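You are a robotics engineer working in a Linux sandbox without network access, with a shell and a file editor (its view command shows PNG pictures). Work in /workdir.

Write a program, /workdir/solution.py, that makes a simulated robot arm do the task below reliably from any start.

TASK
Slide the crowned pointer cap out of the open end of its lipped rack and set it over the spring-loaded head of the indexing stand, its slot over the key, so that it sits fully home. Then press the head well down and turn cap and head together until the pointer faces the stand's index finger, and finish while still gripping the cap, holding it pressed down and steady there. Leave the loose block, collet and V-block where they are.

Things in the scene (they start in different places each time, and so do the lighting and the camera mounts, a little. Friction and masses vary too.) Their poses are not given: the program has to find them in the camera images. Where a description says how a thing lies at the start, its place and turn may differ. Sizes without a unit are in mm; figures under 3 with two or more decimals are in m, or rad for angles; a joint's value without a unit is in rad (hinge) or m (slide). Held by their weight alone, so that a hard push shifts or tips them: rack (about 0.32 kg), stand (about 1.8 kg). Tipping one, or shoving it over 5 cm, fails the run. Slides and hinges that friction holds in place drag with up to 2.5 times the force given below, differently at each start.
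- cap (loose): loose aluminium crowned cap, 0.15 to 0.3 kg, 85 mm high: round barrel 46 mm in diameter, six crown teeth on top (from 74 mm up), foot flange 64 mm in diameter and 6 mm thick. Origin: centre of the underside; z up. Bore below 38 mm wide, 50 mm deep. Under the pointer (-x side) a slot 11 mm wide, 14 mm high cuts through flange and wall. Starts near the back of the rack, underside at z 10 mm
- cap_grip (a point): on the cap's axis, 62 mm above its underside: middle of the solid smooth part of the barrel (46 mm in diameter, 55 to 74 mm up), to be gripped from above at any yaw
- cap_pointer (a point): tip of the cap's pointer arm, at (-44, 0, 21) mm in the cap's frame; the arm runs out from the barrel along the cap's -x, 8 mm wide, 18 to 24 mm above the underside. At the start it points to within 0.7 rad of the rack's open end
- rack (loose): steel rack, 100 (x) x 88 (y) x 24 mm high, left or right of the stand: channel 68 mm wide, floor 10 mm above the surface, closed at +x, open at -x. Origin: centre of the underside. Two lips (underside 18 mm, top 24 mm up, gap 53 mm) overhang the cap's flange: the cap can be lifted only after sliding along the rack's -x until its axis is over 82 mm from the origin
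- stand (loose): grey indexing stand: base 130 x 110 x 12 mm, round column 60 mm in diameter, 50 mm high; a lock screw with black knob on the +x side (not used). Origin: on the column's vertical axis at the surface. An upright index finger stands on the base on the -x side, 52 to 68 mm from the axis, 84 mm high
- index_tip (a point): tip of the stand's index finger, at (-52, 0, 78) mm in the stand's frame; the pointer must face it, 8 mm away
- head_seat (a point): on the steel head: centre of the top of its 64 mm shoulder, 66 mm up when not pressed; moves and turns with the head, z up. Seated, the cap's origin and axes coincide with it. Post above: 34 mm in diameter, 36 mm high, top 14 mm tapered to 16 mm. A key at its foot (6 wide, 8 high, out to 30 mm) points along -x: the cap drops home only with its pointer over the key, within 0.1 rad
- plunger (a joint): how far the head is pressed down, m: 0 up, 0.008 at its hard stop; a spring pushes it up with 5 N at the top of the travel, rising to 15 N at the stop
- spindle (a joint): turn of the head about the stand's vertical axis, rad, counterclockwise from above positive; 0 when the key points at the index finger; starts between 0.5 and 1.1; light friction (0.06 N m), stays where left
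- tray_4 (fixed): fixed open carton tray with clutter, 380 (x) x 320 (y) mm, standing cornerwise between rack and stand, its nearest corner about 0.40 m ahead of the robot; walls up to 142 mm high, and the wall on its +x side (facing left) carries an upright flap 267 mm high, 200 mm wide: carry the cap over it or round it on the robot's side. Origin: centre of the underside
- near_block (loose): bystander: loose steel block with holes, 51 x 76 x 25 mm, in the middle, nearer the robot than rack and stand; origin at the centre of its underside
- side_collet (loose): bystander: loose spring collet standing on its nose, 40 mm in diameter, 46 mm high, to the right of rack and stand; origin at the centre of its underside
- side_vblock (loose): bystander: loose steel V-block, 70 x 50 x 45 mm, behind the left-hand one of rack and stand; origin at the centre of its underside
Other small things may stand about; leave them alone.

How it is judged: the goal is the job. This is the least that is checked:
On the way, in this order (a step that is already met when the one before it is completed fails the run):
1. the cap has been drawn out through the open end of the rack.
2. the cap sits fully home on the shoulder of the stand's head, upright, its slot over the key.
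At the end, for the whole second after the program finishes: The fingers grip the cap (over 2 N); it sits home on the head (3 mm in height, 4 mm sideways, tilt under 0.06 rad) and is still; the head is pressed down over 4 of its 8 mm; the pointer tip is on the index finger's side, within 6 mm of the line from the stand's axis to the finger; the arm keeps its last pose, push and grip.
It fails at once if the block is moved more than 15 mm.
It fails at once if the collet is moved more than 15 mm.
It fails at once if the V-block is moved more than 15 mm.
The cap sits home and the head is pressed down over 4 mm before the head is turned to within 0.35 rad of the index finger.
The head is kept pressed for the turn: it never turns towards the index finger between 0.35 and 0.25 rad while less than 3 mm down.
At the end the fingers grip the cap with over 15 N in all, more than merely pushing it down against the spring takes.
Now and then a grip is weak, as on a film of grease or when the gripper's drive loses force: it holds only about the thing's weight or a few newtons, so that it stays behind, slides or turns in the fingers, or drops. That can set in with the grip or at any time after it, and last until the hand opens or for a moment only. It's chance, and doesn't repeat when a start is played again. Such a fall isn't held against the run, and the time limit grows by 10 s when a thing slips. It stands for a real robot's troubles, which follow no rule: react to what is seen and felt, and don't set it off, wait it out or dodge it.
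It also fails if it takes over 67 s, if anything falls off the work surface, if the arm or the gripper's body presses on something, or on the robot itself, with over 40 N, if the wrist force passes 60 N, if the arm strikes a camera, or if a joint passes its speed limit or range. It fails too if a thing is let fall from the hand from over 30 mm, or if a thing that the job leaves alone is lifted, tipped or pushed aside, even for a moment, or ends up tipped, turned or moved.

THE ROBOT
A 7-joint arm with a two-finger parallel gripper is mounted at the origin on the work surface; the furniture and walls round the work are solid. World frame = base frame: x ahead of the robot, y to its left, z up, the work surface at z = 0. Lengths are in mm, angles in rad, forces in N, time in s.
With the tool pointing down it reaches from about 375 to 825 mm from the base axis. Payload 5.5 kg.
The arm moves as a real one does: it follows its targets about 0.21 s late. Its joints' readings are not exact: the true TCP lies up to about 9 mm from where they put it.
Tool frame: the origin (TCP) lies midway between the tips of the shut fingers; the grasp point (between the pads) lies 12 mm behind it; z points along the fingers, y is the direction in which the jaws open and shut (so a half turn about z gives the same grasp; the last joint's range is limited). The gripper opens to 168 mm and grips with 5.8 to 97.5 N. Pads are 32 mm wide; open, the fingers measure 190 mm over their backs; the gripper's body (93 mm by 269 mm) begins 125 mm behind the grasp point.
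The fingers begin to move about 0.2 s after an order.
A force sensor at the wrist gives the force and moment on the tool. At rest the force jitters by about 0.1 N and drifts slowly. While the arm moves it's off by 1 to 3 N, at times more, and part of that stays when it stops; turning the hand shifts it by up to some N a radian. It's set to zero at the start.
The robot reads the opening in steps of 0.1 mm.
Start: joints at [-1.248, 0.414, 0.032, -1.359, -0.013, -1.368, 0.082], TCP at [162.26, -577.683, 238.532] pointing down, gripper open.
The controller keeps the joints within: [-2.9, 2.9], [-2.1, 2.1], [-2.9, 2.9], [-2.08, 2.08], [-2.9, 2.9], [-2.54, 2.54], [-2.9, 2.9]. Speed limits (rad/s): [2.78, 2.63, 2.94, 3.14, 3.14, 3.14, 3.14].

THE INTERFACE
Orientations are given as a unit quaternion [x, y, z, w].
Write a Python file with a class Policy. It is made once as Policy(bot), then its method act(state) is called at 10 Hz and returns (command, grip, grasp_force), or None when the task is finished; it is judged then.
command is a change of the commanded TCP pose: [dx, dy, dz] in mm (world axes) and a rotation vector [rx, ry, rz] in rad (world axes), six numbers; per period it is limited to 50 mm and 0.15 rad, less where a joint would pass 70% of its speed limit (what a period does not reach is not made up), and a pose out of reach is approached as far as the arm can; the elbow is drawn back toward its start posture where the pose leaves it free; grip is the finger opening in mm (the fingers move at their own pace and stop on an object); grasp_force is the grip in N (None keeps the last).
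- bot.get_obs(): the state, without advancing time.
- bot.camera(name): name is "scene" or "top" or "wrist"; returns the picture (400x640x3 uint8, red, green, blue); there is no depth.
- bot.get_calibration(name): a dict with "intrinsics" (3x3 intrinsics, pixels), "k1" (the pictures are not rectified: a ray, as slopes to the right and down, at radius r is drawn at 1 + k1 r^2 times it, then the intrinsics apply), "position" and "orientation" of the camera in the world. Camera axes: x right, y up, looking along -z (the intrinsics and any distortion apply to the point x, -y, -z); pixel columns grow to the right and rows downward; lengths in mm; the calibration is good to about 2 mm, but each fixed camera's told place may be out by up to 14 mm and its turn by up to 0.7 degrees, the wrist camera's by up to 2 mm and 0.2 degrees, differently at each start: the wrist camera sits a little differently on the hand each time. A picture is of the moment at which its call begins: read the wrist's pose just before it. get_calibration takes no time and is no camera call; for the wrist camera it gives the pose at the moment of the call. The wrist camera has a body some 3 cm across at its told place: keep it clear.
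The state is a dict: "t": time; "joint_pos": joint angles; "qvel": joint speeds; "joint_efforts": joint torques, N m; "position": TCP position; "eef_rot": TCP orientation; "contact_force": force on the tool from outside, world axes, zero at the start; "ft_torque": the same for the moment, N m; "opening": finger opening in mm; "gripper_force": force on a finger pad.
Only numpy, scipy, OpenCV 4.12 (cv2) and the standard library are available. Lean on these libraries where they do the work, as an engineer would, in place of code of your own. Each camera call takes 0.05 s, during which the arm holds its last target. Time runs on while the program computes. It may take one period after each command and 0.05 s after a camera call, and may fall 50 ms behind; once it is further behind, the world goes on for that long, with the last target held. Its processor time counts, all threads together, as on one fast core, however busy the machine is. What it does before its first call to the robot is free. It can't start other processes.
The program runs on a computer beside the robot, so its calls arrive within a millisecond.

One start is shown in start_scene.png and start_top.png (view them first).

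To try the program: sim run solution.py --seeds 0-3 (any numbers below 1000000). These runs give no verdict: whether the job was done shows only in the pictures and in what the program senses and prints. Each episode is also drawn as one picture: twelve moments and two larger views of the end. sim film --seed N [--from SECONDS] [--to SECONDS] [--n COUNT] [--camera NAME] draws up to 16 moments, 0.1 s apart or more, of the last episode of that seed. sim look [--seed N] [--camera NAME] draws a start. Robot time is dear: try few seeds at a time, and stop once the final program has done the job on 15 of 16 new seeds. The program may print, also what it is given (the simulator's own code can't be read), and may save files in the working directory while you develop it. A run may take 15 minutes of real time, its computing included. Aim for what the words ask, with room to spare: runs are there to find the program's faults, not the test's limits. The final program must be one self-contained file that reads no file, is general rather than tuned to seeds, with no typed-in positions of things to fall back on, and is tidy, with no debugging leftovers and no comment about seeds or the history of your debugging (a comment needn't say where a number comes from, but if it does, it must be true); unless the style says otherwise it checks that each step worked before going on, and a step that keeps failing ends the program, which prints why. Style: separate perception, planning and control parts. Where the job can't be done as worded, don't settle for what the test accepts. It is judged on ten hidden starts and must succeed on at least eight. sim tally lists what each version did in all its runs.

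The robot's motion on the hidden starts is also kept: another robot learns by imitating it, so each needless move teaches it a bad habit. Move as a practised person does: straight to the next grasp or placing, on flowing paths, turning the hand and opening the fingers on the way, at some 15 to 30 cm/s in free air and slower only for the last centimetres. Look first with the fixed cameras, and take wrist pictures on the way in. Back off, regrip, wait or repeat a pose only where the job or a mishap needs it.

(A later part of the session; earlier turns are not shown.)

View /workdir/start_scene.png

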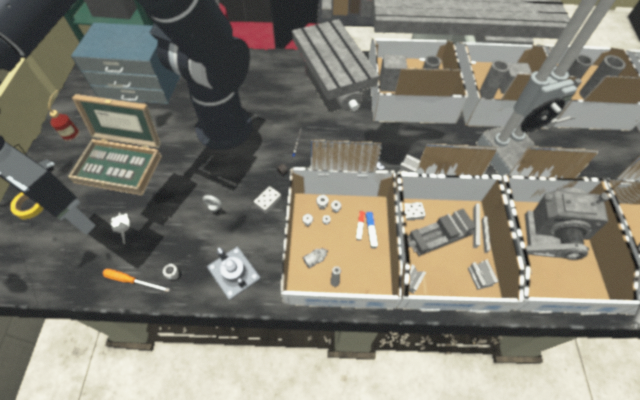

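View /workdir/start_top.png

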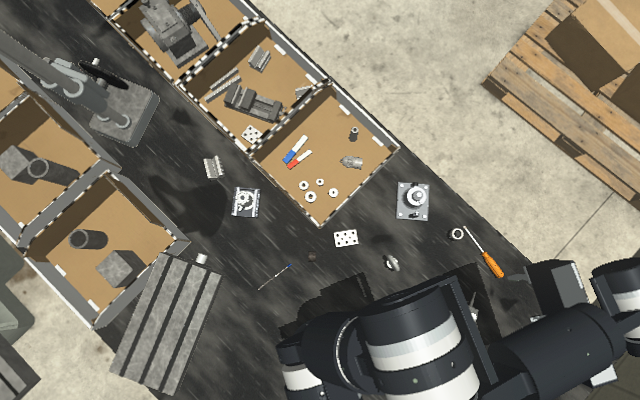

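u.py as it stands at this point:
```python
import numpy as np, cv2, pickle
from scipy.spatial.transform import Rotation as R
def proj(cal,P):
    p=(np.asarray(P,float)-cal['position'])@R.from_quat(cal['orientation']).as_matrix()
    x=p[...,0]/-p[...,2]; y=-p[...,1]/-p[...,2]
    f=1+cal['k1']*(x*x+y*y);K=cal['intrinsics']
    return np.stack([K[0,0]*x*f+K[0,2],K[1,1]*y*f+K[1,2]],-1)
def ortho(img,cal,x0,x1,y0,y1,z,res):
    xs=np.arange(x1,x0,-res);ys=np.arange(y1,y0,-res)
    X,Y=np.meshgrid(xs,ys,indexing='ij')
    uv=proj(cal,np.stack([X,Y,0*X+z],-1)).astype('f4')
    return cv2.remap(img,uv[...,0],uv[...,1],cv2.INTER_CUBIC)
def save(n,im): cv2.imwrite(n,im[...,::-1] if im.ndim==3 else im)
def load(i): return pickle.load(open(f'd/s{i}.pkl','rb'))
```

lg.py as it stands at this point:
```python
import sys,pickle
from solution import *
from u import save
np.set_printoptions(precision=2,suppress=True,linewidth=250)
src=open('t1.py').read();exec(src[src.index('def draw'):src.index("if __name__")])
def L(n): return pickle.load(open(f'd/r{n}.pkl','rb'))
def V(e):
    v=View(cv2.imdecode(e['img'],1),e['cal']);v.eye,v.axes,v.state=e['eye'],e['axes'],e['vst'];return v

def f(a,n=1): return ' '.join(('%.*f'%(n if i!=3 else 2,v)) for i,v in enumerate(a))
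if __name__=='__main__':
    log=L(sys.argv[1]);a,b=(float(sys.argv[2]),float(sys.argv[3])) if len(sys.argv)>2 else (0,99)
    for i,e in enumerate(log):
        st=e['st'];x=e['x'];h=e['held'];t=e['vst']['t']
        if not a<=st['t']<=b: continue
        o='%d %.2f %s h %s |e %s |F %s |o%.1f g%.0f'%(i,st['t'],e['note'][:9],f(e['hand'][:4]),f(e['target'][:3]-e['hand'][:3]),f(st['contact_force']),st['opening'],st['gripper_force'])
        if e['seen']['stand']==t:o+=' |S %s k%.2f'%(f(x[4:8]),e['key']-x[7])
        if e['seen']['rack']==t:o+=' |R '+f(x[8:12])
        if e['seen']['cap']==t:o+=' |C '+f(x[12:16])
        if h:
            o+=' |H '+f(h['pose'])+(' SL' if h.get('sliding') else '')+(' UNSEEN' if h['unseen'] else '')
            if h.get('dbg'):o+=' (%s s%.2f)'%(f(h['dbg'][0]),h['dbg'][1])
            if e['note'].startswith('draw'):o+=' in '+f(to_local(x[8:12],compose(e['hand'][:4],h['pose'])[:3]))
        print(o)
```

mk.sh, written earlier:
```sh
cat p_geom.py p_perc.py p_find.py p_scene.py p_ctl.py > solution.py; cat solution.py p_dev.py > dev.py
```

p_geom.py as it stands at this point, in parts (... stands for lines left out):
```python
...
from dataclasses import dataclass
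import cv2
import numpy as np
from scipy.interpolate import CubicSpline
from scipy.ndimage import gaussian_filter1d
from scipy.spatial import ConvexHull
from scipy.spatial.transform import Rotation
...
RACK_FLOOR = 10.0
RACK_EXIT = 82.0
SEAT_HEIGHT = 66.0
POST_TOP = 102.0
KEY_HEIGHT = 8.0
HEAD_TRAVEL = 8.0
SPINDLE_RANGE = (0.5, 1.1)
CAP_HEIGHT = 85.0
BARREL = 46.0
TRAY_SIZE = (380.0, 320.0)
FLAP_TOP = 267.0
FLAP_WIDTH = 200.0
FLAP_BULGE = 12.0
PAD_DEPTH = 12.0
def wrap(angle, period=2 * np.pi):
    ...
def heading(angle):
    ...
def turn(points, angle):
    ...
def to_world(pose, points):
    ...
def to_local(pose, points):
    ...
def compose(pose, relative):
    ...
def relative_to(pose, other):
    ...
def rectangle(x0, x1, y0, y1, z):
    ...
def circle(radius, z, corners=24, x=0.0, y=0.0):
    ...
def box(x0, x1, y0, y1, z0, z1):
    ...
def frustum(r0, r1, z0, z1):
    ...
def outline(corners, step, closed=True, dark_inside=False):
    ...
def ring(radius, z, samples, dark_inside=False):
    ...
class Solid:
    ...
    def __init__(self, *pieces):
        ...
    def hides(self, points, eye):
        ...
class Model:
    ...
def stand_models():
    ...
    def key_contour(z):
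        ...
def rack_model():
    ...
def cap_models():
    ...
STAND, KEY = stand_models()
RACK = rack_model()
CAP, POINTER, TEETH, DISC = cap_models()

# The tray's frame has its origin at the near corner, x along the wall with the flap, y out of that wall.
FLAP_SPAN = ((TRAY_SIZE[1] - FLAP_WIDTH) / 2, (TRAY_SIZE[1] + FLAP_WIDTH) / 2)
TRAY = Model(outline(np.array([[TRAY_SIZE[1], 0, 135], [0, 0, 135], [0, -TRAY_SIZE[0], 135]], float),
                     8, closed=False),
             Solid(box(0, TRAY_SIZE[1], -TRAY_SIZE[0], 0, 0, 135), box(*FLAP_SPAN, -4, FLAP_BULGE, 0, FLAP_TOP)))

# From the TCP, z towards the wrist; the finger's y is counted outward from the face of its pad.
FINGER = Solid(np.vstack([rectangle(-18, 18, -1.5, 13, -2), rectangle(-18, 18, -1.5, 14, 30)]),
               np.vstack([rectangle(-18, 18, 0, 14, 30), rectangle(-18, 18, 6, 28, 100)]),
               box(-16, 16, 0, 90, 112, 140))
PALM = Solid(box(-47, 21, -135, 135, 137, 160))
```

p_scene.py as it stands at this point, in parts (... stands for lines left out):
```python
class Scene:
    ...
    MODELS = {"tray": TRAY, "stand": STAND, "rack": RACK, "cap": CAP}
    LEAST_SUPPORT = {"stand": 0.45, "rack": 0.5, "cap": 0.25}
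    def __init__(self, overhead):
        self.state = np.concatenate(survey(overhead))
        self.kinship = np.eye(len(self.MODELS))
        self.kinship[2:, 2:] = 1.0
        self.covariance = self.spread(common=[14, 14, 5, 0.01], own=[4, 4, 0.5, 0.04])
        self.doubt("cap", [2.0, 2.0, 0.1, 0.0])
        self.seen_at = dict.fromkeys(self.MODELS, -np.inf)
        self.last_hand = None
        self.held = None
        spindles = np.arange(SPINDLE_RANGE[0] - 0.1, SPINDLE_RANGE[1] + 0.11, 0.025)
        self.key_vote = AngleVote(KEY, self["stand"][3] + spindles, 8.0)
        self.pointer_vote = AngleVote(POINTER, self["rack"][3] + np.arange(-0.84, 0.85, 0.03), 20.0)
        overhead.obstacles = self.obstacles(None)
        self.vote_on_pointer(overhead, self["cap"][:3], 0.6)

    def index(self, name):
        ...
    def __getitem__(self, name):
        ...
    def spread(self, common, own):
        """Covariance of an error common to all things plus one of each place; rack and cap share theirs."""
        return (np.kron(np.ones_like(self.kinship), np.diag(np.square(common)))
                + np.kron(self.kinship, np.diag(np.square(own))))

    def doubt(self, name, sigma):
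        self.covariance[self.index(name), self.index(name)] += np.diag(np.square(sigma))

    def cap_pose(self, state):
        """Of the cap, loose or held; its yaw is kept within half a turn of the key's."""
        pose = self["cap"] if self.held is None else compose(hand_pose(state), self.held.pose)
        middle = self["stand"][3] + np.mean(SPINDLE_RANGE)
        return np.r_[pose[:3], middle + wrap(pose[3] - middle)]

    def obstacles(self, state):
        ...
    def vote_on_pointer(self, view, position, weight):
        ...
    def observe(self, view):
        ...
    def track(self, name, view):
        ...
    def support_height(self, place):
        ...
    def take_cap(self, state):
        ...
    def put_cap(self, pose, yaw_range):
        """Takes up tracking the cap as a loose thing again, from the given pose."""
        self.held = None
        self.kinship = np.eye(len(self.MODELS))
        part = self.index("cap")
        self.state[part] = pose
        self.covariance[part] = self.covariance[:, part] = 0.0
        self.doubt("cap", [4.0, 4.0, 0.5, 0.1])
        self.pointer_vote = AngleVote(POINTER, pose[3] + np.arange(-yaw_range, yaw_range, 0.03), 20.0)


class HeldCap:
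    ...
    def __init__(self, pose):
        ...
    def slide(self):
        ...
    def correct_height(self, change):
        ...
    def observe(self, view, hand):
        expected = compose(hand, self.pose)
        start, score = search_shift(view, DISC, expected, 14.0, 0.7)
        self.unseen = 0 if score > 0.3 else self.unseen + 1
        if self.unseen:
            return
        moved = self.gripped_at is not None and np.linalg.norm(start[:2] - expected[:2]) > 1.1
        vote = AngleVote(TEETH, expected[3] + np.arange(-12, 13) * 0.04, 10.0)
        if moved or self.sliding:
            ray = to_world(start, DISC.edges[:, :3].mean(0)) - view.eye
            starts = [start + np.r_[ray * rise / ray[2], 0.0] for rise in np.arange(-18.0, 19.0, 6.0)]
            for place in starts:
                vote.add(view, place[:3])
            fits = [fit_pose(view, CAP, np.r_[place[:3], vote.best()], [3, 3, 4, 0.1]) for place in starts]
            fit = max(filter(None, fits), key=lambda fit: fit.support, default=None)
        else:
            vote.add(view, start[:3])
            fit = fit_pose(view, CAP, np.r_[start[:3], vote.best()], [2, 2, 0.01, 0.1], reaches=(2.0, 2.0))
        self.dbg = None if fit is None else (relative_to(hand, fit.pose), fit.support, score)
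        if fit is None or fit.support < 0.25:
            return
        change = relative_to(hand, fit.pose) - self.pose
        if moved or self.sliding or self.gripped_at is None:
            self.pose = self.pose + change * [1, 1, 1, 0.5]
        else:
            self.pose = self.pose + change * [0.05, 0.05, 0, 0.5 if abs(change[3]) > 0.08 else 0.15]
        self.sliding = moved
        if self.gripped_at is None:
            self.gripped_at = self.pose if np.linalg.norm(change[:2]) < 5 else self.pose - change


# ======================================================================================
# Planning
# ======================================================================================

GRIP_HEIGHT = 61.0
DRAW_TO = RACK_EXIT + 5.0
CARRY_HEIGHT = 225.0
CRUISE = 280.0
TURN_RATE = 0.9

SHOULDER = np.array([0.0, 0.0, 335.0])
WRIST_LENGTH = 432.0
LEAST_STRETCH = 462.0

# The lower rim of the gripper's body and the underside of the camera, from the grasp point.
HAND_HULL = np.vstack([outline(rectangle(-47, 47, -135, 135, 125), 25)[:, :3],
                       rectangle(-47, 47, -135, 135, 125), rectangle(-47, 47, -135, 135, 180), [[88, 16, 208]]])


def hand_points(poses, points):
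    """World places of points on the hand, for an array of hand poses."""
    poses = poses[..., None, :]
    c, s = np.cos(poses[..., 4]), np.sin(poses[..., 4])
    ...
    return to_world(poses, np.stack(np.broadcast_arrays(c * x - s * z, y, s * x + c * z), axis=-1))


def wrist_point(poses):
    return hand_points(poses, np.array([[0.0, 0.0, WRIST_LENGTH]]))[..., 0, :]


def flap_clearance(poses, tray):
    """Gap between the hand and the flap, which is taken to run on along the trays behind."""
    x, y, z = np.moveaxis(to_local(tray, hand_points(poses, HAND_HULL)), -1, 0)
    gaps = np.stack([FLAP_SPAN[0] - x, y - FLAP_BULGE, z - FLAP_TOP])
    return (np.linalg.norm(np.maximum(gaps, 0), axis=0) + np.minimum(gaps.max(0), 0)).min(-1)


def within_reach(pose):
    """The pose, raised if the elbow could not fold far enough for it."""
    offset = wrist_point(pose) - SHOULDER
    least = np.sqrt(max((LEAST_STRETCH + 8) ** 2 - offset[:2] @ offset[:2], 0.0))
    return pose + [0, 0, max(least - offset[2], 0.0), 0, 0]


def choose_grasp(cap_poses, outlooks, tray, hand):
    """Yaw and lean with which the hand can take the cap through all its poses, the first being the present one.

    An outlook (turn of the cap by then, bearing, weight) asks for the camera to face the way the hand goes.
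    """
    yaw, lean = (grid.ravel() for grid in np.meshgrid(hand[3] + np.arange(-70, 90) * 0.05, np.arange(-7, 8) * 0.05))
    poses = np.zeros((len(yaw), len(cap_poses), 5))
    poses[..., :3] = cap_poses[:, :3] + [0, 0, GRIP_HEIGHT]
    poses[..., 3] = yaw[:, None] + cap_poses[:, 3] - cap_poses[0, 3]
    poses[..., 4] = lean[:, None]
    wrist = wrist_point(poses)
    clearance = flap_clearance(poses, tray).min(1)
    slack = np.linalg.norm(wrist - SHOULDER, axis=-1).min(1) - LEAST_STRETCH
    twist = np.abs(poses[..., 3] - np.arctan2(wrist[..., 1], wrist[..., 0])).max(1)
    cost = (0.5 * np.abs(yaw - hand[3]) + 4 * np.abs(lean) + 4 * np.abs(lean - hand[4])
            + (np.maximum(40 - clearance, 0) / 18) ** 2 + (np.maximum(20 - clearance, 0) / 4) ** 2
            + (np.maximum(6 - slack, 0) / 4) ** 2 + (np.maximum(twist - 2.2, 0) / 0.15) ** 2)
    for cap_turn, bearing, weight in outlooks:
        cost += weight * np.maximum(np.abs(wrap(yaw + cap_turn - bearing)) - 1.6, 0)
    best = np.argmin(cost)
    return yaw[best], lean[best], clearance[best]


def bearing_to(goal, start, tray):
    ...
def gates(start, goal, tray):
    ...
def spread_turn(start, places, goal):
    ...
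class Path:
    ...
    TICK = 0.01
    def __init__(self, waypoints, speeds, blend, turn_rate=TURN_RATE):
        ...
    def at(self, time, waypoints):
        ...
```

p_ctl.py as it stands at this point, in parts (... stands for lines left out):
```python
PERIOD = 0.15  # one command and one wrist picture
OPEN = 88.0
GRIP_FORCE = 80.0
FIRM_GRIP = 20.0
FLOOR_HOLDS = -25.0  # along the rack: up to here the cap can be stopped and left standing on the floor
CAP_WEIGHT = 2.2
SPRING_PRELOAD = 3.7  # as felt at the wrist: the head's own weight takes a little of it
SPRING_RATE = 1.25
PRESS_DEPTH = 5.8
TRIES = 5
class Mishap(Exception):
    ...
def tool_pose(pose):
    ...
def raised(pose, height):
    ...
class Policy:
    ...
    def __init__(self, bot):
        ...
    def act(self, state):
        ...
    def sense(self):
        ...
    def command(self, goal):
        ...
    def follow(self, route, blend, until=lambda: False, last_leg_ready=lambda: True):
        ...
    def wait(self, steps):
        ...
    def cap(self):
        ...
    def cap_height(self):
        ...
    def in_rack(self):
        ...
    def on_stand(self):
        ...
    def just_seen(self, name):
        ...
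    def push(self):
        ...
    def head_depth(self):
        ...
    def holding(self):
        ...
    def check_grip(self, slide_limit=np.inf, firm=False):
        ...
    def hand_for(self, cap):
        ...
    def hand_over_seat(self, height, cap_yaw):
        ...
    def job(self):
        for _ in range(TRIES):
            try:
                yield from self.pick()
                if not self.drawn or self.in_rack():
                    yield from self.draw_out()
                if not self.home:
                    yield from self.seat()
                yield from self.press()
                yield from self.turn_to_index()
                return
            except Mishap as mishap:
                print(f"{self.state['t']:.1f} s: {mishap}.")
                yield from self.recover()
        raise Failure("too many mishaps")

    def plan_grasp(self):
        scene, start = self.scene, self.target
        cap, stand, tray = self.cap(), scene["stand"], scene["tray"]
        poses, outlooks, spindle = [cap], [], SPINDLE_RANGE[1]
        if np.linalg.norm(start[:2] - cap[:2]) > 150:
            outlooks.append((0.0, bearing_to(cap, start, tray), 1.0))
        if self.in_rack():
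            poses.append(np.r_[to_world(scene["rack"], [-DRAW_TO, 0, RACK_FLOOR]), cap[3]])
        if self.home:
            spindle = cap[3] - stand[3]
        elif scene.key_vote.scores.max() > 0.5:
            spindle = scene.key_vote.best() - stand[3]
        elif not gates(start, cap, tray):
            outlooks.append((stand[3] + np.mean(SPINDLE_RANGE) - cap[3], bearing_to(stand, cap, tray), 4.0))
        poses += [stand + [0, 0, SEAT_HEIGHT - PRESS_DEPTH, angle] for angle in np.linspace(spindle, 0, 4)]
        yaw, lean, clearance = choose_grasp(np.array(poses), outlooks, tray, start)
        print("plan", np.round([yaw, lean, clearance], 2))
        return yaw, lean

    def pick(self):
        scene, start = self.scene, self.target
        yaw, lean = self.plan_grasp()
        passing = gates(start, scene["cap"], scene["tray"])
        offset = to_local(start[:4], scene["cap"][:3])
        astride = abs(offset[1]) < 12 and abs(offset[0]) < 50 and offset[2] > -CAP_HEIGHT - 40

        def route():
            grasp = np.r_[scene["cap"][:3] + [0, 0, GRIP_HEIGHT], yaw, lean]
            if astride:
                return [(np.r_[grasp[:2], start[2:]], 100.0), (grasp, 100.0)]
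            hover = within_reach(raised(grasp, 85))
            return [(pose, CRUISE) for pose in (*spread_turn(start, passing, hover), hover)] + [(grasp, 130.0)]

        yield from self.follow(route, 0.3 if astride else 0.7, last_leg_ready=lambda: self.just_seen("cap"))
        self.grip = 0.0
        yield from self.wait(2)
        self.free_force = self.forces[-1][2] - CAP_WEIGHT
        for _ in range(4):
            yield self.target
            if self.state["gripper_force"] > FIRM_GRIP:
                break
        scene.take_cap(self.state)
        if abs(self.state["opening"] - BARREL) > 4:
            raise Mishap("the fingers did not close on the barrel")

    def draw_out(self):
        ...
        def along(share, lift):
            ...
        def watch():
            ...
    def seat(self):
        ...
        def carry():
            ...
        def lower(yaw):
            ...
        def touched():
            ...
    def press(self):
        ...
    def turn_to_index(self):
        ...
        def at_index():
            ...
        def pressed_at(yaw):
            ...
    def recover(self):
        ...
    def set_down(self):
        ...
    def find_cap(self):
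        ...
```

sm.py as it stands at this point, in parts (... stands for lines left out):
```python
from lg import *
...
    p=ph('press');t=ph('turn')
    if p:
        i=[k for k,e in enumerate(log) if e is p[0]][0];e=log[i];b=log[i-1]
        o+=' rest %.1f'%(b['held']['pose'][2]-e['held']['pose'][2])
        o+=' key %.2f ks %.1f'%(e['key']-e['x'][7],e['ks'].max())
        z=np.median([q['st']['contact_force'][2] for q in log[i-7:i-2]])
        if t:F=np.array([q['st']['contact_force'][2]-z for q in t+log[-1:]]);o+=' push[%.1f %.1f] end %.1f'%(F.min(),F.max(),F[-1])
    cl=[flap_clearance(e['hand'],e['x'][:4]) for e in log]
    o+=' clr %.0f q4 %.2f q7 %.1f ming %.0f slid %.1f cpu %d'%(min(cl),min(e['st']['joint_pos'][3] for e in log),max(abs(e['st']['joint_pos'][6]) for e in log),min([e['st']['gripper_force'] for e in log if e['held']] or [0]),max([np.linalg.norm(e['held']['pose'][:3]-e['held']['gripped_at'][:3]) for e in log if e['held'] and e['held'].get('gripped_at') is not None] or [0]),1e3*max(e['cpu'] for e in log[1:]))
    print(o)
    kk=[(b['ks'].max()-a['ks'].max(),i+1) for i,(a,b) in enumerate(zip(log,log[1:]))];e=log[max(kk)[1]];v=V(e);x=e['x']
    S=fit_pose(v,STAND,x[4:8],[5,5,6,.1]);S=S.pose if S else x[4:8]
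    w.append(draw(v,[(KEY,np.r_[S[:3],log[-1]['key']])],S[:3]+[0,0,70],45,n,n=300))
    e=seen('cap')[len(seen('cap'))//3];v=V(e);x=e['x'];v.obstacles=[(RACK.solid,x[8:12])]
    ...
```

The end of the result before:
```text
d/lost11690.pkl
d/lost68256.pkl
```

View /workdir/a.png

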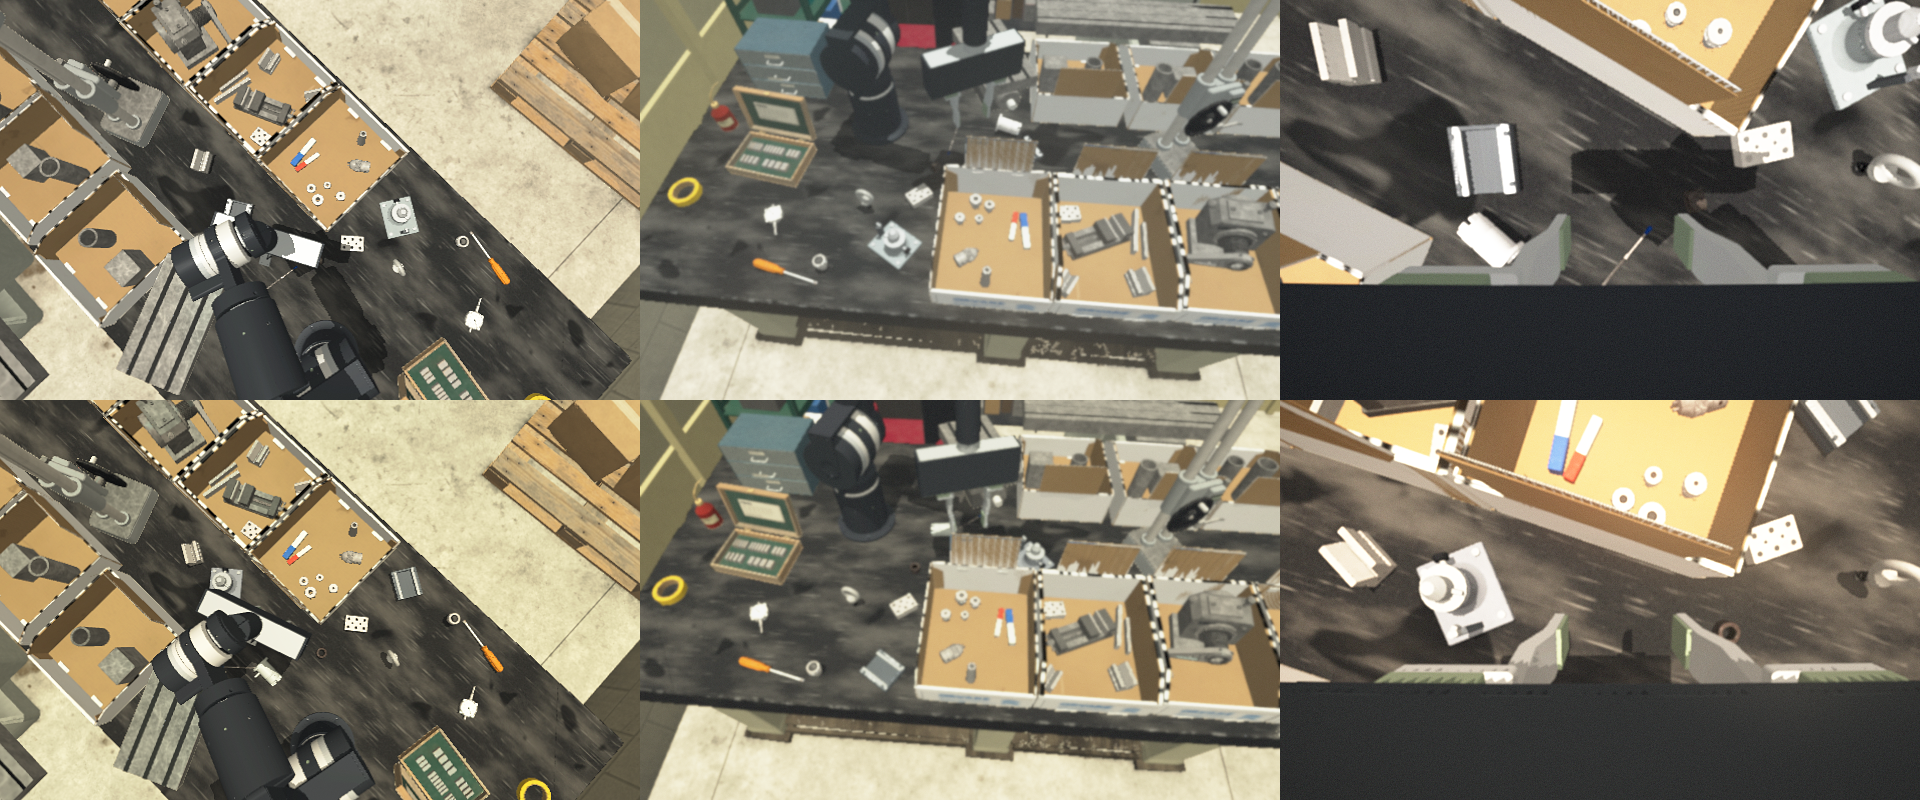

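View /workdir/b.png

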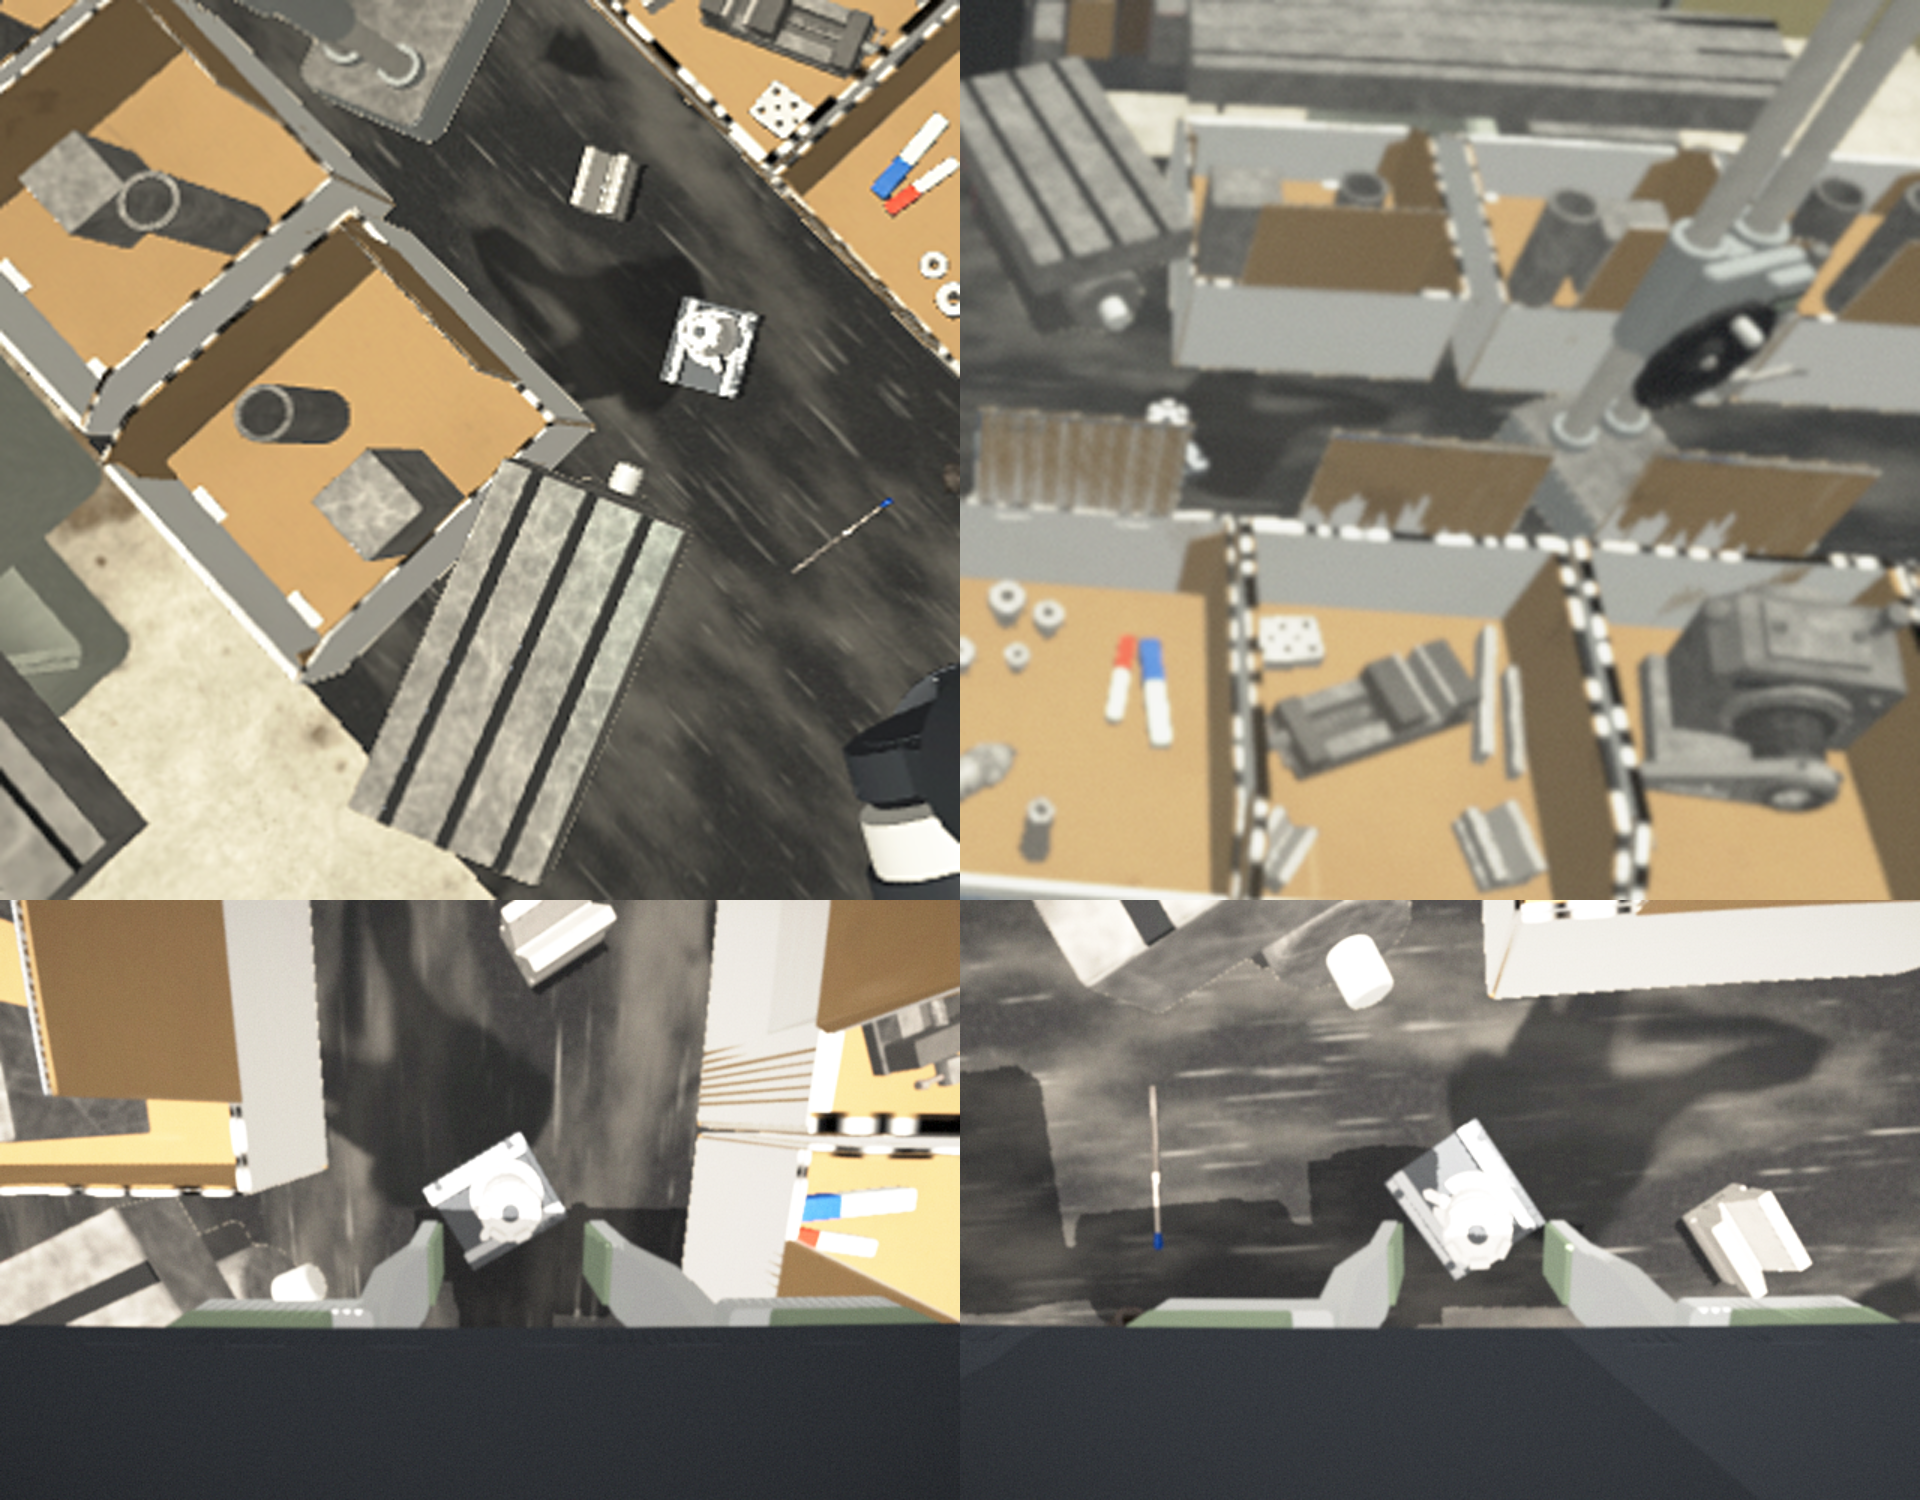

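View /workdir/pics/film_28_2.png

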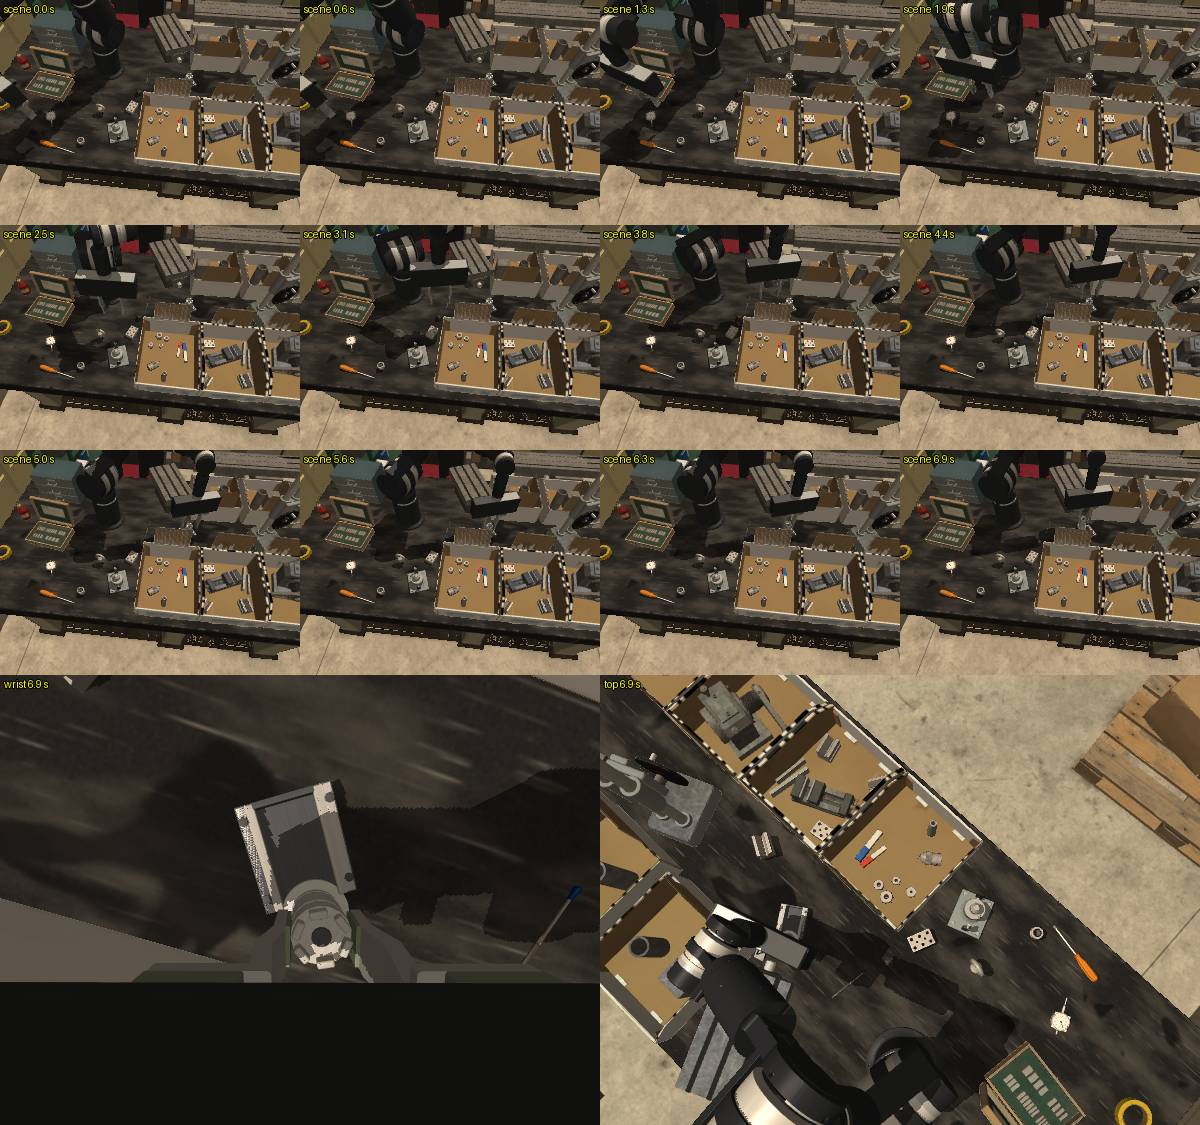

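```bash
cd /workdir; cat > t6.py <<'E'
from u import *
from scipy.optimize import least_squares
np.set_printoptions(precision=0,suppress=True)
log,pics=pickle.load(open('d/survey.pkl','rb'));d=load(0)
top=lambda x,y:(d['top'][1],((x+.5)/3-.5,100+(y+.5)/3-.5));sc=lambda x,y:(d['scene'][1],(320+(x-960)/3,y/3))
w21=lambda x,y:(pics[21][2],(x/1.5,(y-900)/1.5));w22=lambda x,y:(pics[22][2],((x-960)/1.5,(y-900)/1.5))
def tri(n,*o):
    f=least_squares(lambda P:np.concatenate([proj(c,P)-u for c,u in o]),[400,400,100]);p=f.x;q=R.from_euler('z',-np.pi/4).apply(p-[403,2,0]);print(n,p,q,np.abs(f.fun).max().round(1))
tri('foot',top(597,430),w21(328,1168),w22(1492,997))
tri('rim',top(555,427),w21(246,1192))
tri('flap base',top(515,378),w21(240,1102))
tri('flap top',top(468,372),w21(50,1095))
tri('table corner a',top(690,528),w22(1088,985))
tri('table corner b',top(512,458),w21(117,1208))
E
python3 t6.py
```

```text
foot [376. 443.  20.] [293. 331.  20.] 1.0
rim [373. 446. 150.] [293. 335. 150.] 0.8
flap base [422. 472. 177.] [345. 319. 177.] 1.6
flap top [417. 475. 275.] [344. 324. 275.] 3.2
table corner a [267. 298. 183.] [114. 306. 183.] 2.0
table corner b [342. 475. 196.] [291. 377. 196.] 2.0
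```

```bash
cd /workdir; cat >> t6.py <<'E'
# correct the fixed cameras with points known from the wrist, then triangulate again
def fix(cal,pts):
    def mk(v): return dict(cal,orientation=(R.from_rotvec(v[:3]/1e3)*R.from_quat(cal['orientation'])).as_quat(),position=cal['position']+v[3:])
    f=least_squares(lambda v:np.r_[np.concatenate([proj(mk(v),P)-u for P,u in pts])*2,v/8],np.zeros(6));print(f.x,np.abs(f.fun).max());cal.update(mk(f.x))
def bp(o,z):
    f=least_squares(lambda P:proj(o[0],np.r_[P,z])-o[1],[400,400]);return np.r_[f.x,z]
a,b=bp(w21(328,1168),0),bp(w22(1492,997),0);print('foot',a,b,R.from_euler('z',-np.pi/4).apply(a-[403,2,0]))
fix(d['top'][1],[(a,top(597,430)[1]),([474,316,86],top(700,331)[1])])
fix(d['scene'][1],[(a,sc(1176,366)[1]),([442,55,267],sc(980,410)[1]),([585,198,267],sc(1188,422)[1])])
tri('a',top(690,528),w22(1088,985),sc(1030,265));tri('b',top(512,458),w21(117,1208),sc(1185,228))
tri('flap top',top(468,372),w21(50,1095),sc(1258,206));tri('flap base',top(515,378),w21(240,1102),sc(1243,283));tri('rim',top(555,427),w21(246,1192),sc(1172,280))
E
python3 t6.py | tail -8; python3 -c "
from lg import *
from u import load
exec(open('p_find.py').read())
w=[]
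for i in (0,3,6,11):
    v=View(*load(i)['top']);T=survey(v)[0]
    s,y=np.meshgrid(np.arange(0,800,1.),np.arange(500,200,-1.))
    w.append(cv2.remap(v.image,v.project(to_world(T,np.stack([s,y,0*s],-1))).astype('f4'),None,cv2.INTER_CUBIC))
grid(w,2,'a.png')"
```

View /workdir/a.png

```text
foot [369. 446.   0.] [375. 449.   0.] [290. 338.   0.]
[-1.  0.  4. -2.  5. -4.] 1.3878618247658778
[-13.  -3.   9.  17.   6.   8.] 3.0668246247050774
a [263. 297. 177.] [109. 308. 177.] 2.4
b [334. 480. 185.] [289. 387. 185.] 2.7
flap top [412. 481. 267.] [345. 332. 267.] 3.1
flap base [416. 479. 159.] [346. 328. 159.] 2.1
rim [363. 450. 132.] [289. 345. 132.] 5.0
```

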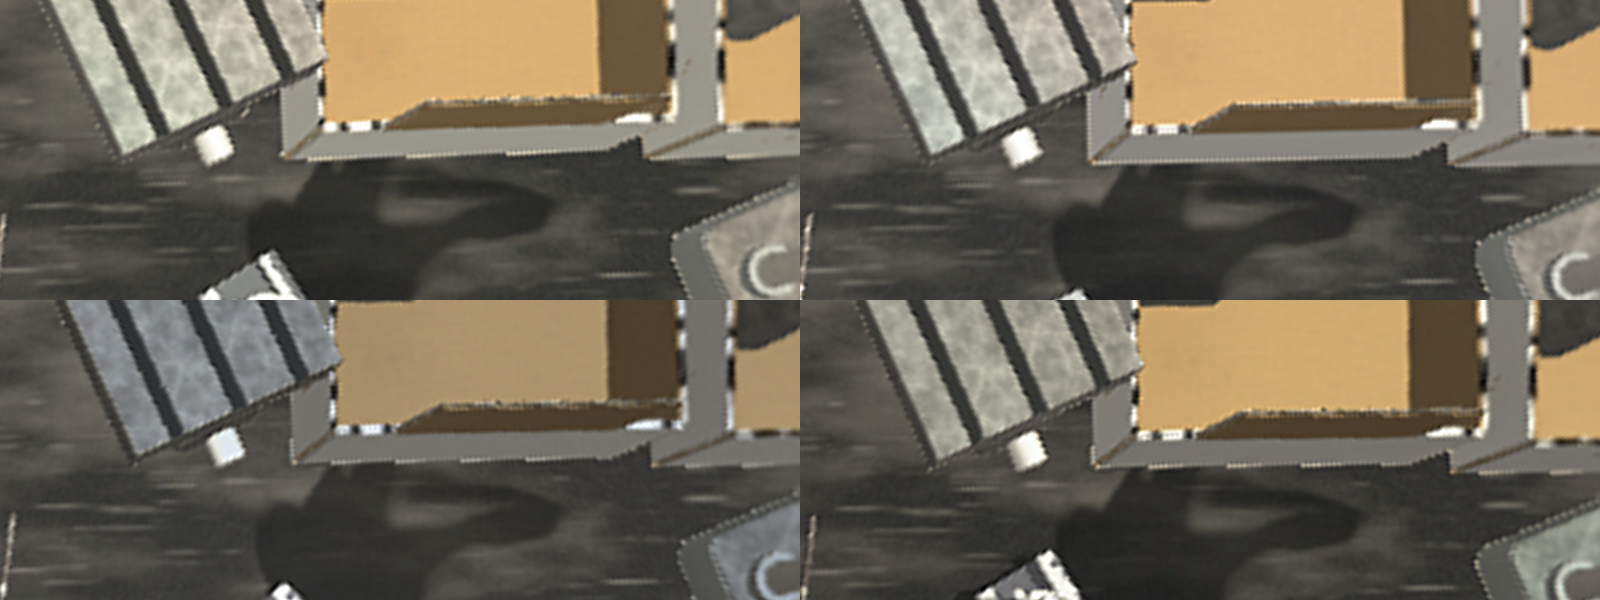

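```bash
cd /workdir; python3 - <<'E'
s=open('p_geom.py').read()
s=s.replace('''
# From the TCP''','''
# Across the aisle stands a like tray: the foot of its near corner, with x along the aisle and y into the tray.
FAR_TRAY = Model(outline(np.array([[0, 70, 0], [0, 0, 0], [TRAY_SIZE[1], 0, 0]], float), 6, closed=False),
                 Solid(box(1, TRAY_SIZE[1], 1, TRAY_SIZE[0], 0, 135)))

# From the TCP''')
open('p_geom.py','w').write(s)
s=open('p_find.py').read()
s+='''

def find_far_tray(view, tray):
    """Pose of the tray across the aisle, relative to the near one."""
    places = [to_world(tray, [x, y, 0.0]) for x in range(150, 451, 60) for y in range(250, 451, 60)]
    pose, score = locate(view, FAR_TRAY, places, 0.0, [tray[3]], 30, 3)
    if score < 0.25:
        raise Failure("the far side of the aisle is not to be found in the overhead picture")
    return relative_to(tray, pose)
'''
open('p_find.py','w').write(s)
s=open('p_scene.py').read()
s=s.replace("        self.kinship = np.eye(len(self.MODELS))\n        self.kinship[2:","        self.far_tray = find_far_tray(overhead, self[\"tray\"])\n        self.kinship = np.eye(len(self.MODELS))\n        self.kinship[2:")
a=s.index('def flap_clearance');b=s.index('def within_reach')
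s=s[:a]+'''def keep_outs(tray, far_tray):
    """Furniture tall enough to meet the hand, each a quarter of the plane: (pose, side of its y axis, height).

    The flaps are taken to run on along their rows of trays. A slotted table stands before the far row.
    """
    far_tray = compose(tray, far_tray)
    return [(compose(tray, np.array([FLAP_SPAN[0], FLAP_BULGE, 0, 0])), -1, FLAP_TOP),
            (compose(far_tray, np.array([FLAP_SPAN[0] - 5, -FLAP_BULGE, 0, 0])), 1, FLAP_TOP),
            (compose(far_tray, np.array([-180, -30, 0, 0.41])), 1, 170.0)]


def clearance_of(poses, furniture):
    """Least gap between the furniture and the hand at each of the poses; negative where they overlap."""
    points, least = hand_points(poses, HAND_HULL), np.inf
    for pose, side, height in furniture:
        x, y, z = np.moveaxis(to_local(pose, points), -1, 0)
        gaps = np.stack([-x, -side * y, z - height])
        least = np.minimum(least, (np.linalg.norm(np.maximum(gaps, 0), axis=0) + np.minimum(gaps.max(0), 0)).min(-1))
    return least


'''+s[b:]
s=s.replace("outlooks, tray, hand)","outlooks, furniture, hand)").replace("flap_clearance(poses, tray)","clearance_of(poses, furniture)")
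s=s.replace("# The lower rim of the gripper's body and the underside of the camera, from the grasp point.","# The gripper's body, the ends of the fingers' slides and the camera, from the grasp point.")
s=s.replace("rectangle(-47, 47, -135, 135, 180), [[88, 16, 208]]])","rectangle(-47, 47, -135, 135, 180),\n                       rectangle(-16, 16, -113, 113, 105), [[88, 16, 208]]])")
open('p_scene.py','w').write(s)
s=open('p_ctl.py').read()
s=s.replace("outlooks, tray, start)","outlooks, keep_outs(tray, scene.far_tray), start)")
open('p_ctl.py','w').write(s)
s=open('sm.py').read()
s=s.replace("flap_clearance(e['hand'],e['x'][:4])","clearance_of(e['hand'],keep_outs(e['x'][:4],np.array([290,338,0,0])))")
open('sm.py','w').write(s)
E
sh mk.sh; cat > mc.py <<'E'
from lg import *
from u import load
import time
for i in range(12):
    v=View(*load(i)['top']);T=survey(v)[0];t=time.time();p=[to_world(T, [x, y, 0.0]) for x in range(150, 451, 60) for y in range(250, 451, 60)]
    print(find_far_tray(v,T),locate(v, FAR_TRAY, p, 0.0, [T[3]], 30, 3)[1].round(2),end='; ')
print()
rng=np.random.default_rng(0);T=np.array([403,2,0,np.pi/4]);fu=keep_outs(T,np.array([290,338,0,0]));start=np.array([162,-577,250,-1.3,0]);out=[]
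for k in range(400):
    sg=rng.choice([-1,1]);pl=lambda s:(lambda r,a:[r*np.cos(a),s*r*np.sin(a)])(rng.uniform(495,640),rng.uniform(.46,.66))
    K=np.r_[pl(sg),0,rng.uniform(-.3,.3)];S=np.r_[pl(-sg),0,rng.uniform(-.47,.47)];C=compose(K,np.array([6,0,10,rng.uniform(-.7,.7)]))
    P=[C,np.r_[to_world(K,[-87,0,10]),C[3]]]+[S+[0,0,60,a] for a in np.linspace(1.1,0,4)]
    o=[(0,bearing_to(C,start,T),1)]+([(S[3]+.8-C[3],bearing_to(S,C,T),4)] if sg<0 else [])
    t=time.time();y,l,c=choose_grasp(np.array(P),o,fu,start);t=time.time()-t
    ex=np.r_[P[1][:2],71,y,l];out.append((sg,y,l,c,np.linalg.norm(wrist_point(ex)-SHOULDER),y+S[3]+.8-C[3],*K[:2],*S[:2]))
out=np.array(out);print(t)
for sg in (1,-1):
    o=out[out[:,0]==sg];print(sg);print(np.percentile(o[:,1:6],[0,2,10,50,90,100],axis=0).T)
print(out[np.argsort(out[:,3])[:14]])
E
OMP_NUM_THREADS=1 python3 mc.py
```

```text
[282.02 339.34  -0.     0.03] 0.66; [293.13 335.61   0.     0.  ] 0.66; [336.74 334.04  -0.     0.01] 0.53; [287.1  334.87  -0.     0.02] 0.69; [283.95 331.53  -0.     0.02] 0.61; [296.22 325.84  -0.     0.  ] 0.6; [289.93 336.35   0.     0.02] 0.55; [288.44 332.51  -0.     0.02] 0.58; [296.78 329.45   0.     0.01] 0.57; [297.02 330.54   0.     0.  ] 0.6; [342.1 336.1  -0.    0. ] 0.62; [291.83 332.87   0.     0.01] 0.66; 
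0.11017465591430664
1
[[ -1.25  -0.87  -0.8   -0.55  -0.4    0.2 ]
 [ -0.2   -0.1    0.     0.     0.1    0.3 ]
 [ 10.52  16.41  26.    33.96  47.29  62.33]
 [465.93 467.23 472.13 520.86 569.31 600.51]
 [ -1.26  -0.95  -0.59   0.17   0.86   1.29]]
-1
[[ -2.4   -1.95  -1.74  -0.9    1.05   1.55]
 [ -0.35  -0.29   0.     0.     0.25   0.35]
 [-18.81  -4.93   6.93  29.98  39.82  56.41]
 [450.01 455.   464.18 496.84 561.82 610.25]
 [ -0.75  -0.65  -0.55  -0.51   1.97   2.61]]
[[  -1.     -1.15    0.05  -18.81  462.2    -0.63  425.47 -317.82  562.33  299.84]
 [  -1.     -0.4     0.    -13.97  466.15   -0.52  437.31 -256.55  496.96  251.27]
 [  -1.     -0.95    0.     -9.3   455.42   -0.55  437.59 -239.88  505.09  266.21]
 [  -1.     -1.3     0.2    -6.03  454.72   -0.56  491.78 -244.52  547.51  284.29]
 [  -1.     -0.85    0.05   -5.37  458.68   -0.52  462.85 -243.04  537.17  295.84]
 [  -1.     -1.      0.15   -3.68  455.52   -0.55  460.17 -302.96  524.81  271.19]
 [  -1.     -1.15    0.     -3.22  451.69   -0.54  436.06 -236.28  486.76  255.76]
 [  -1.     -0.75    0.1    -3.15  460.55   -0.54  457.75 -288.02  529.32  281.99]
 [  -1.     -1.4     0.15   -2.28  456.83   -0.55  439.96 -319.47  542.83  291.6 ]
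 [  -1.     -1.3     0.     -2.06  464.33   -0.53  446.58 -260.46  545.47  315.37]
 [  -1.     -0.95    0.05   -1.99  470.13   -0.53  462.85 -265.96  476.41  239.72]
 [  -1.     -1.6     0.15   -0.7   450.01   -0.54  459.55 -245.99  523.92  273.02]
 [  -1.     -1.65    0.25    1.31  454.26   -0.55  446.53 -317.17  559.09  297.25]
 [  -1.     -0.9     0.05    1.44  457.86   -0.52  443.48 -252.84  475.7   244.48]]
```

```bash
cd /workdir; python3 - <<'E'
s=open('p_geom.py').read()
s=s.replace("Model(outline(np.array([[0, 70, 0], [0, 0, 0], [TRAY_SIZE[1], 0, 0]], float), 6, closed=False),","""Model(np.vstack([outline(np.array([[0, 36, 0], [0, 0, 0], [36, 0, 0]], float), 2, closed=False),
                            outline(np.array([[36, 0, 0], [TRAY_SIZE[1], 0, 0]], float), 7, closed=False)]),""")
open('p_geom.py','w').write(s)
s=open('p_scene.py').read()
s=s.replace('''    def cap_pose(self, state):''','''    def furniture(self):
        return keep_outs(self["tray"], self.far_tray)

    def cap_pose(self, state):''')
s=s.replace("hand[3] + np.arange(-70, 90) * 0.05, np.arange(-7, 8) * 0.05))","np.arange(-48, 49) * 0.0625, np.arange(-7, 8) * 0.05))")
s=s.replace("TURN_RATE = 0.9\n","TURN_RATE = 0.9\nLEAST_CLEARANCE = 8.0\n")
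open('p_scene.py','w').write(s)
s=open('p_ctl.py').read()
a=s.index('    def plan_grasp');b=s.index('    def pick')
s=s[:a]+'''    def plan_grasp(self):
        """Yaw and lean for the grip, and the room it leaves: for the whole job if one grip can do it all."""
        scene, start = self.scene, self.target
        cap, stand, tray = self.cap(), scene["stand"], scene["tray"]
        poses, outlooks, spindles = [cap], [], SPINDLE_RANGE
        if np.linalg.norm(start[:2] - cap[:2]) > 150:
            outlooks.append((0.0, bearing_to(cap, start, tray), 1.0))
        if self.in_rack():
            poses.append(np.r_[to_world(scene["rack"], [-DRAW_TO, 0, RACK_FLOOR]), cap[3]])
        if self.home:
            spindles = [cap[3] - stand[3]]
        elif scene.key_vote.scores.max() > 0.5:
            spindles = [scene.key_vote.best() - stand[3]]
        elif not gates(start, cap, tray):
            outlooks.append((stand[3] + np.mean(spindles) - cap[3], bearing_to(stand, cap, tray), 4.0))

        def plan(angles):
            pressed = [stand + [0, 0, SEAT_HEIGHT - PRESS_DEPTH, angle] for angle in angles]
            return choose_grasp(np.array(poses + pressed), outlooks, scene.furniture(), start)

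        whole = plan(np.linspace(max(spindles), 0, 4))
        return whole if self.home or whole[2] > LEAST_CLEARANCE + 2 else plan(spindles)

    def check_room_to_turn(self):
        yaws = np.linspace(self.cap()[3], self.scene["stand"][3], 6)
        poses = np.array([self.hand_over_seat(-PRESS_DEPTH, yaw) for yaw in yaws])
        room = clearance_of(poses, self.scene.furniture()).min()
        if room < LEAST_CLEARANCE - 2 and self.plan_grasp()[2] > room + 8:
            raise Mishap("this grip leaves no room for the turn")

'''+s[b:]
s=s.replace("yaw, lean = self.plan_grasp()","yaw, lean, clearance = self.plan_grasp()\n        print('plan', np.round([yaw, lean, clearance], 2))")
s=s.replace('''                    yield from self.seat()
''','''                    yield from self.seat()
                    self.check_room_to_turn()
''')
open('p_ctl.py','w').write(s)
E
sh mk.sh; OMP_NUM_THREADS=1 python3 mc.py | head -2; sim run dev.py --seeds 2; sim run dev.py --seeds 9-15
```

```text
[282.19 340.12   0.     0.03] 0.66; [214.47 335.74  -0.     0.  ] 0.67; [221.36 335.74   0.    -0.01] 0.58; [287.06 334.89  -0.     0.02] 0.65; [285.64 331.95  -0.     0.02] 0.58; [296.05 325.94  -0.     0.  ] 0.58; [211.84 336.69  -0.     0.01] 0.6; [208.49 333.81  -0.    -0.  ] 0.57; [218.2  330.94  -0.    -0.  ] 0.6; [218.61 331.33  -0.    -0.  ] 0.63; [213.78 337.24   0.    -0.01] 0.65; [290.06 332.6    0.     0.01] 0.65; 
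0.056426286697387695
seed 2: ran (16.39 s, 0.29 s of it while the program computed)
  peaks (forces smoothed over 0.04 s; joint_speed as a share of its limit): {'wrist_N': 10.57, 'joint_speed': 0.37}
  printed:
    plan [-1.06 -0.1  28.41]
    log d/r32398.pkl
seed 2 drawn, picture: /workdir/pics/film_29_2.png
1 run
seed 9: ran (19.33 s, 0.38 s of it while the program computed)
  peaks (forces smoothed over 0.04 s; joint_speed as a share of its limit): {'wrist_N': 10.51, 'joint_speed': 0.35}
  printed:
    plan [ 0.81 -0.15 33.95]
    12.5 s: the cap slides in the fingers.
    plan [ 2.88 -0.15 37.22]
    log d/r31413.pkl
seed 10: stopped at 16.92 s: the force at the wrist passed 60 N (16.92 s, 0.32 s of it while the program computed)
  peaks (forces smoothed over 0.04 s; joint_speed as a share of its limit): {'wrist_N': 89.58, 'joint_speed': 0.51}
  printed:
    plan [-0.81  0.2  35.41]
    13.7 s: the head's spring is not felt.
    plan [ 0.5   0.15 40.89]
    16.9 s: the hand ran into something.
seed 11: ran (15.37 s, 0.32 s of it while the program computed)
  peaks (forces smoothed over 0.04 s; joint_speed as a share of its limit): {'wrist_N': 9.88, 'joint_speed': 0.37}
  printed:
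    plan [-0.38  0.   35.13]
    log d/r30802.pkl
seed 12: ran (15.37 s, 0.33 s of it while the program computed)
  peaks (forces smoothed over 0.04 s; joint_speed as a share of its limit): {'wrist_N': 11.61, 'joint_speed': 0.33}
  printed:
    plan [-1.62  0.3  28.95]
    log d/r31184.pkl
seed 13: ran (16.32 s, 0.38 s of it while the program computed)
  peaks (forces smoothed over 0.04 s; joint_speed as a share of its limit): {'wrist_N': 12.14, 'joint_speed': 0.24}
  printed:
    plan [-1.56  0.   34.74]
    4.4 s: the grip is weak.
    plan [-1.56  0.   36.93]
    log d/r33510.pkl
seed 14: ran (14.6 s, 0.3 s of it while the program computed)
  peaks (forces smoothed over 0.04 s; joint_speed as a share of its limit): {'wrist_N': 10.23, 'joint_speed': 0.24}
  printed:
    plan [-1.12  0.   30.23]
    log d/r31003.pkl
seed 15: stopped at 18.39 s: the force at the wrist passed 60 N (18.39 s, 0.33 s of it while the program computed)
  peaks (forces smoothed over 0.04 s; joint_speed as a share of its limit): {'wrist_N': 65.67, 'joint_speed': 0.51}
  printed:
    plan [-0.75  0.15 36.39]
    16.0 s: the head does not go down.
    plan [ 0.31  0.   65.02]
    18.0 s: the cap slides in the fingers.
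seed 9 drawn, picture: /workdir/pics/film_36_9.png
seed 10 drawn, picture: /workdir/pics/film_36_10.png
seed 11 drawn, picture: /workdir/pics/film_36_11.png
seed 12 drawn, picture: /workdir/pics/film_36_12.png
seed 13 drawn, picture: /workdir/pics/film_36_13.png
seed 14 drawn, picture: /workdir/pics/film_36_14.png
seed 15 drawn, picture: /workdir/pics/film_36_15.png
7 run
```

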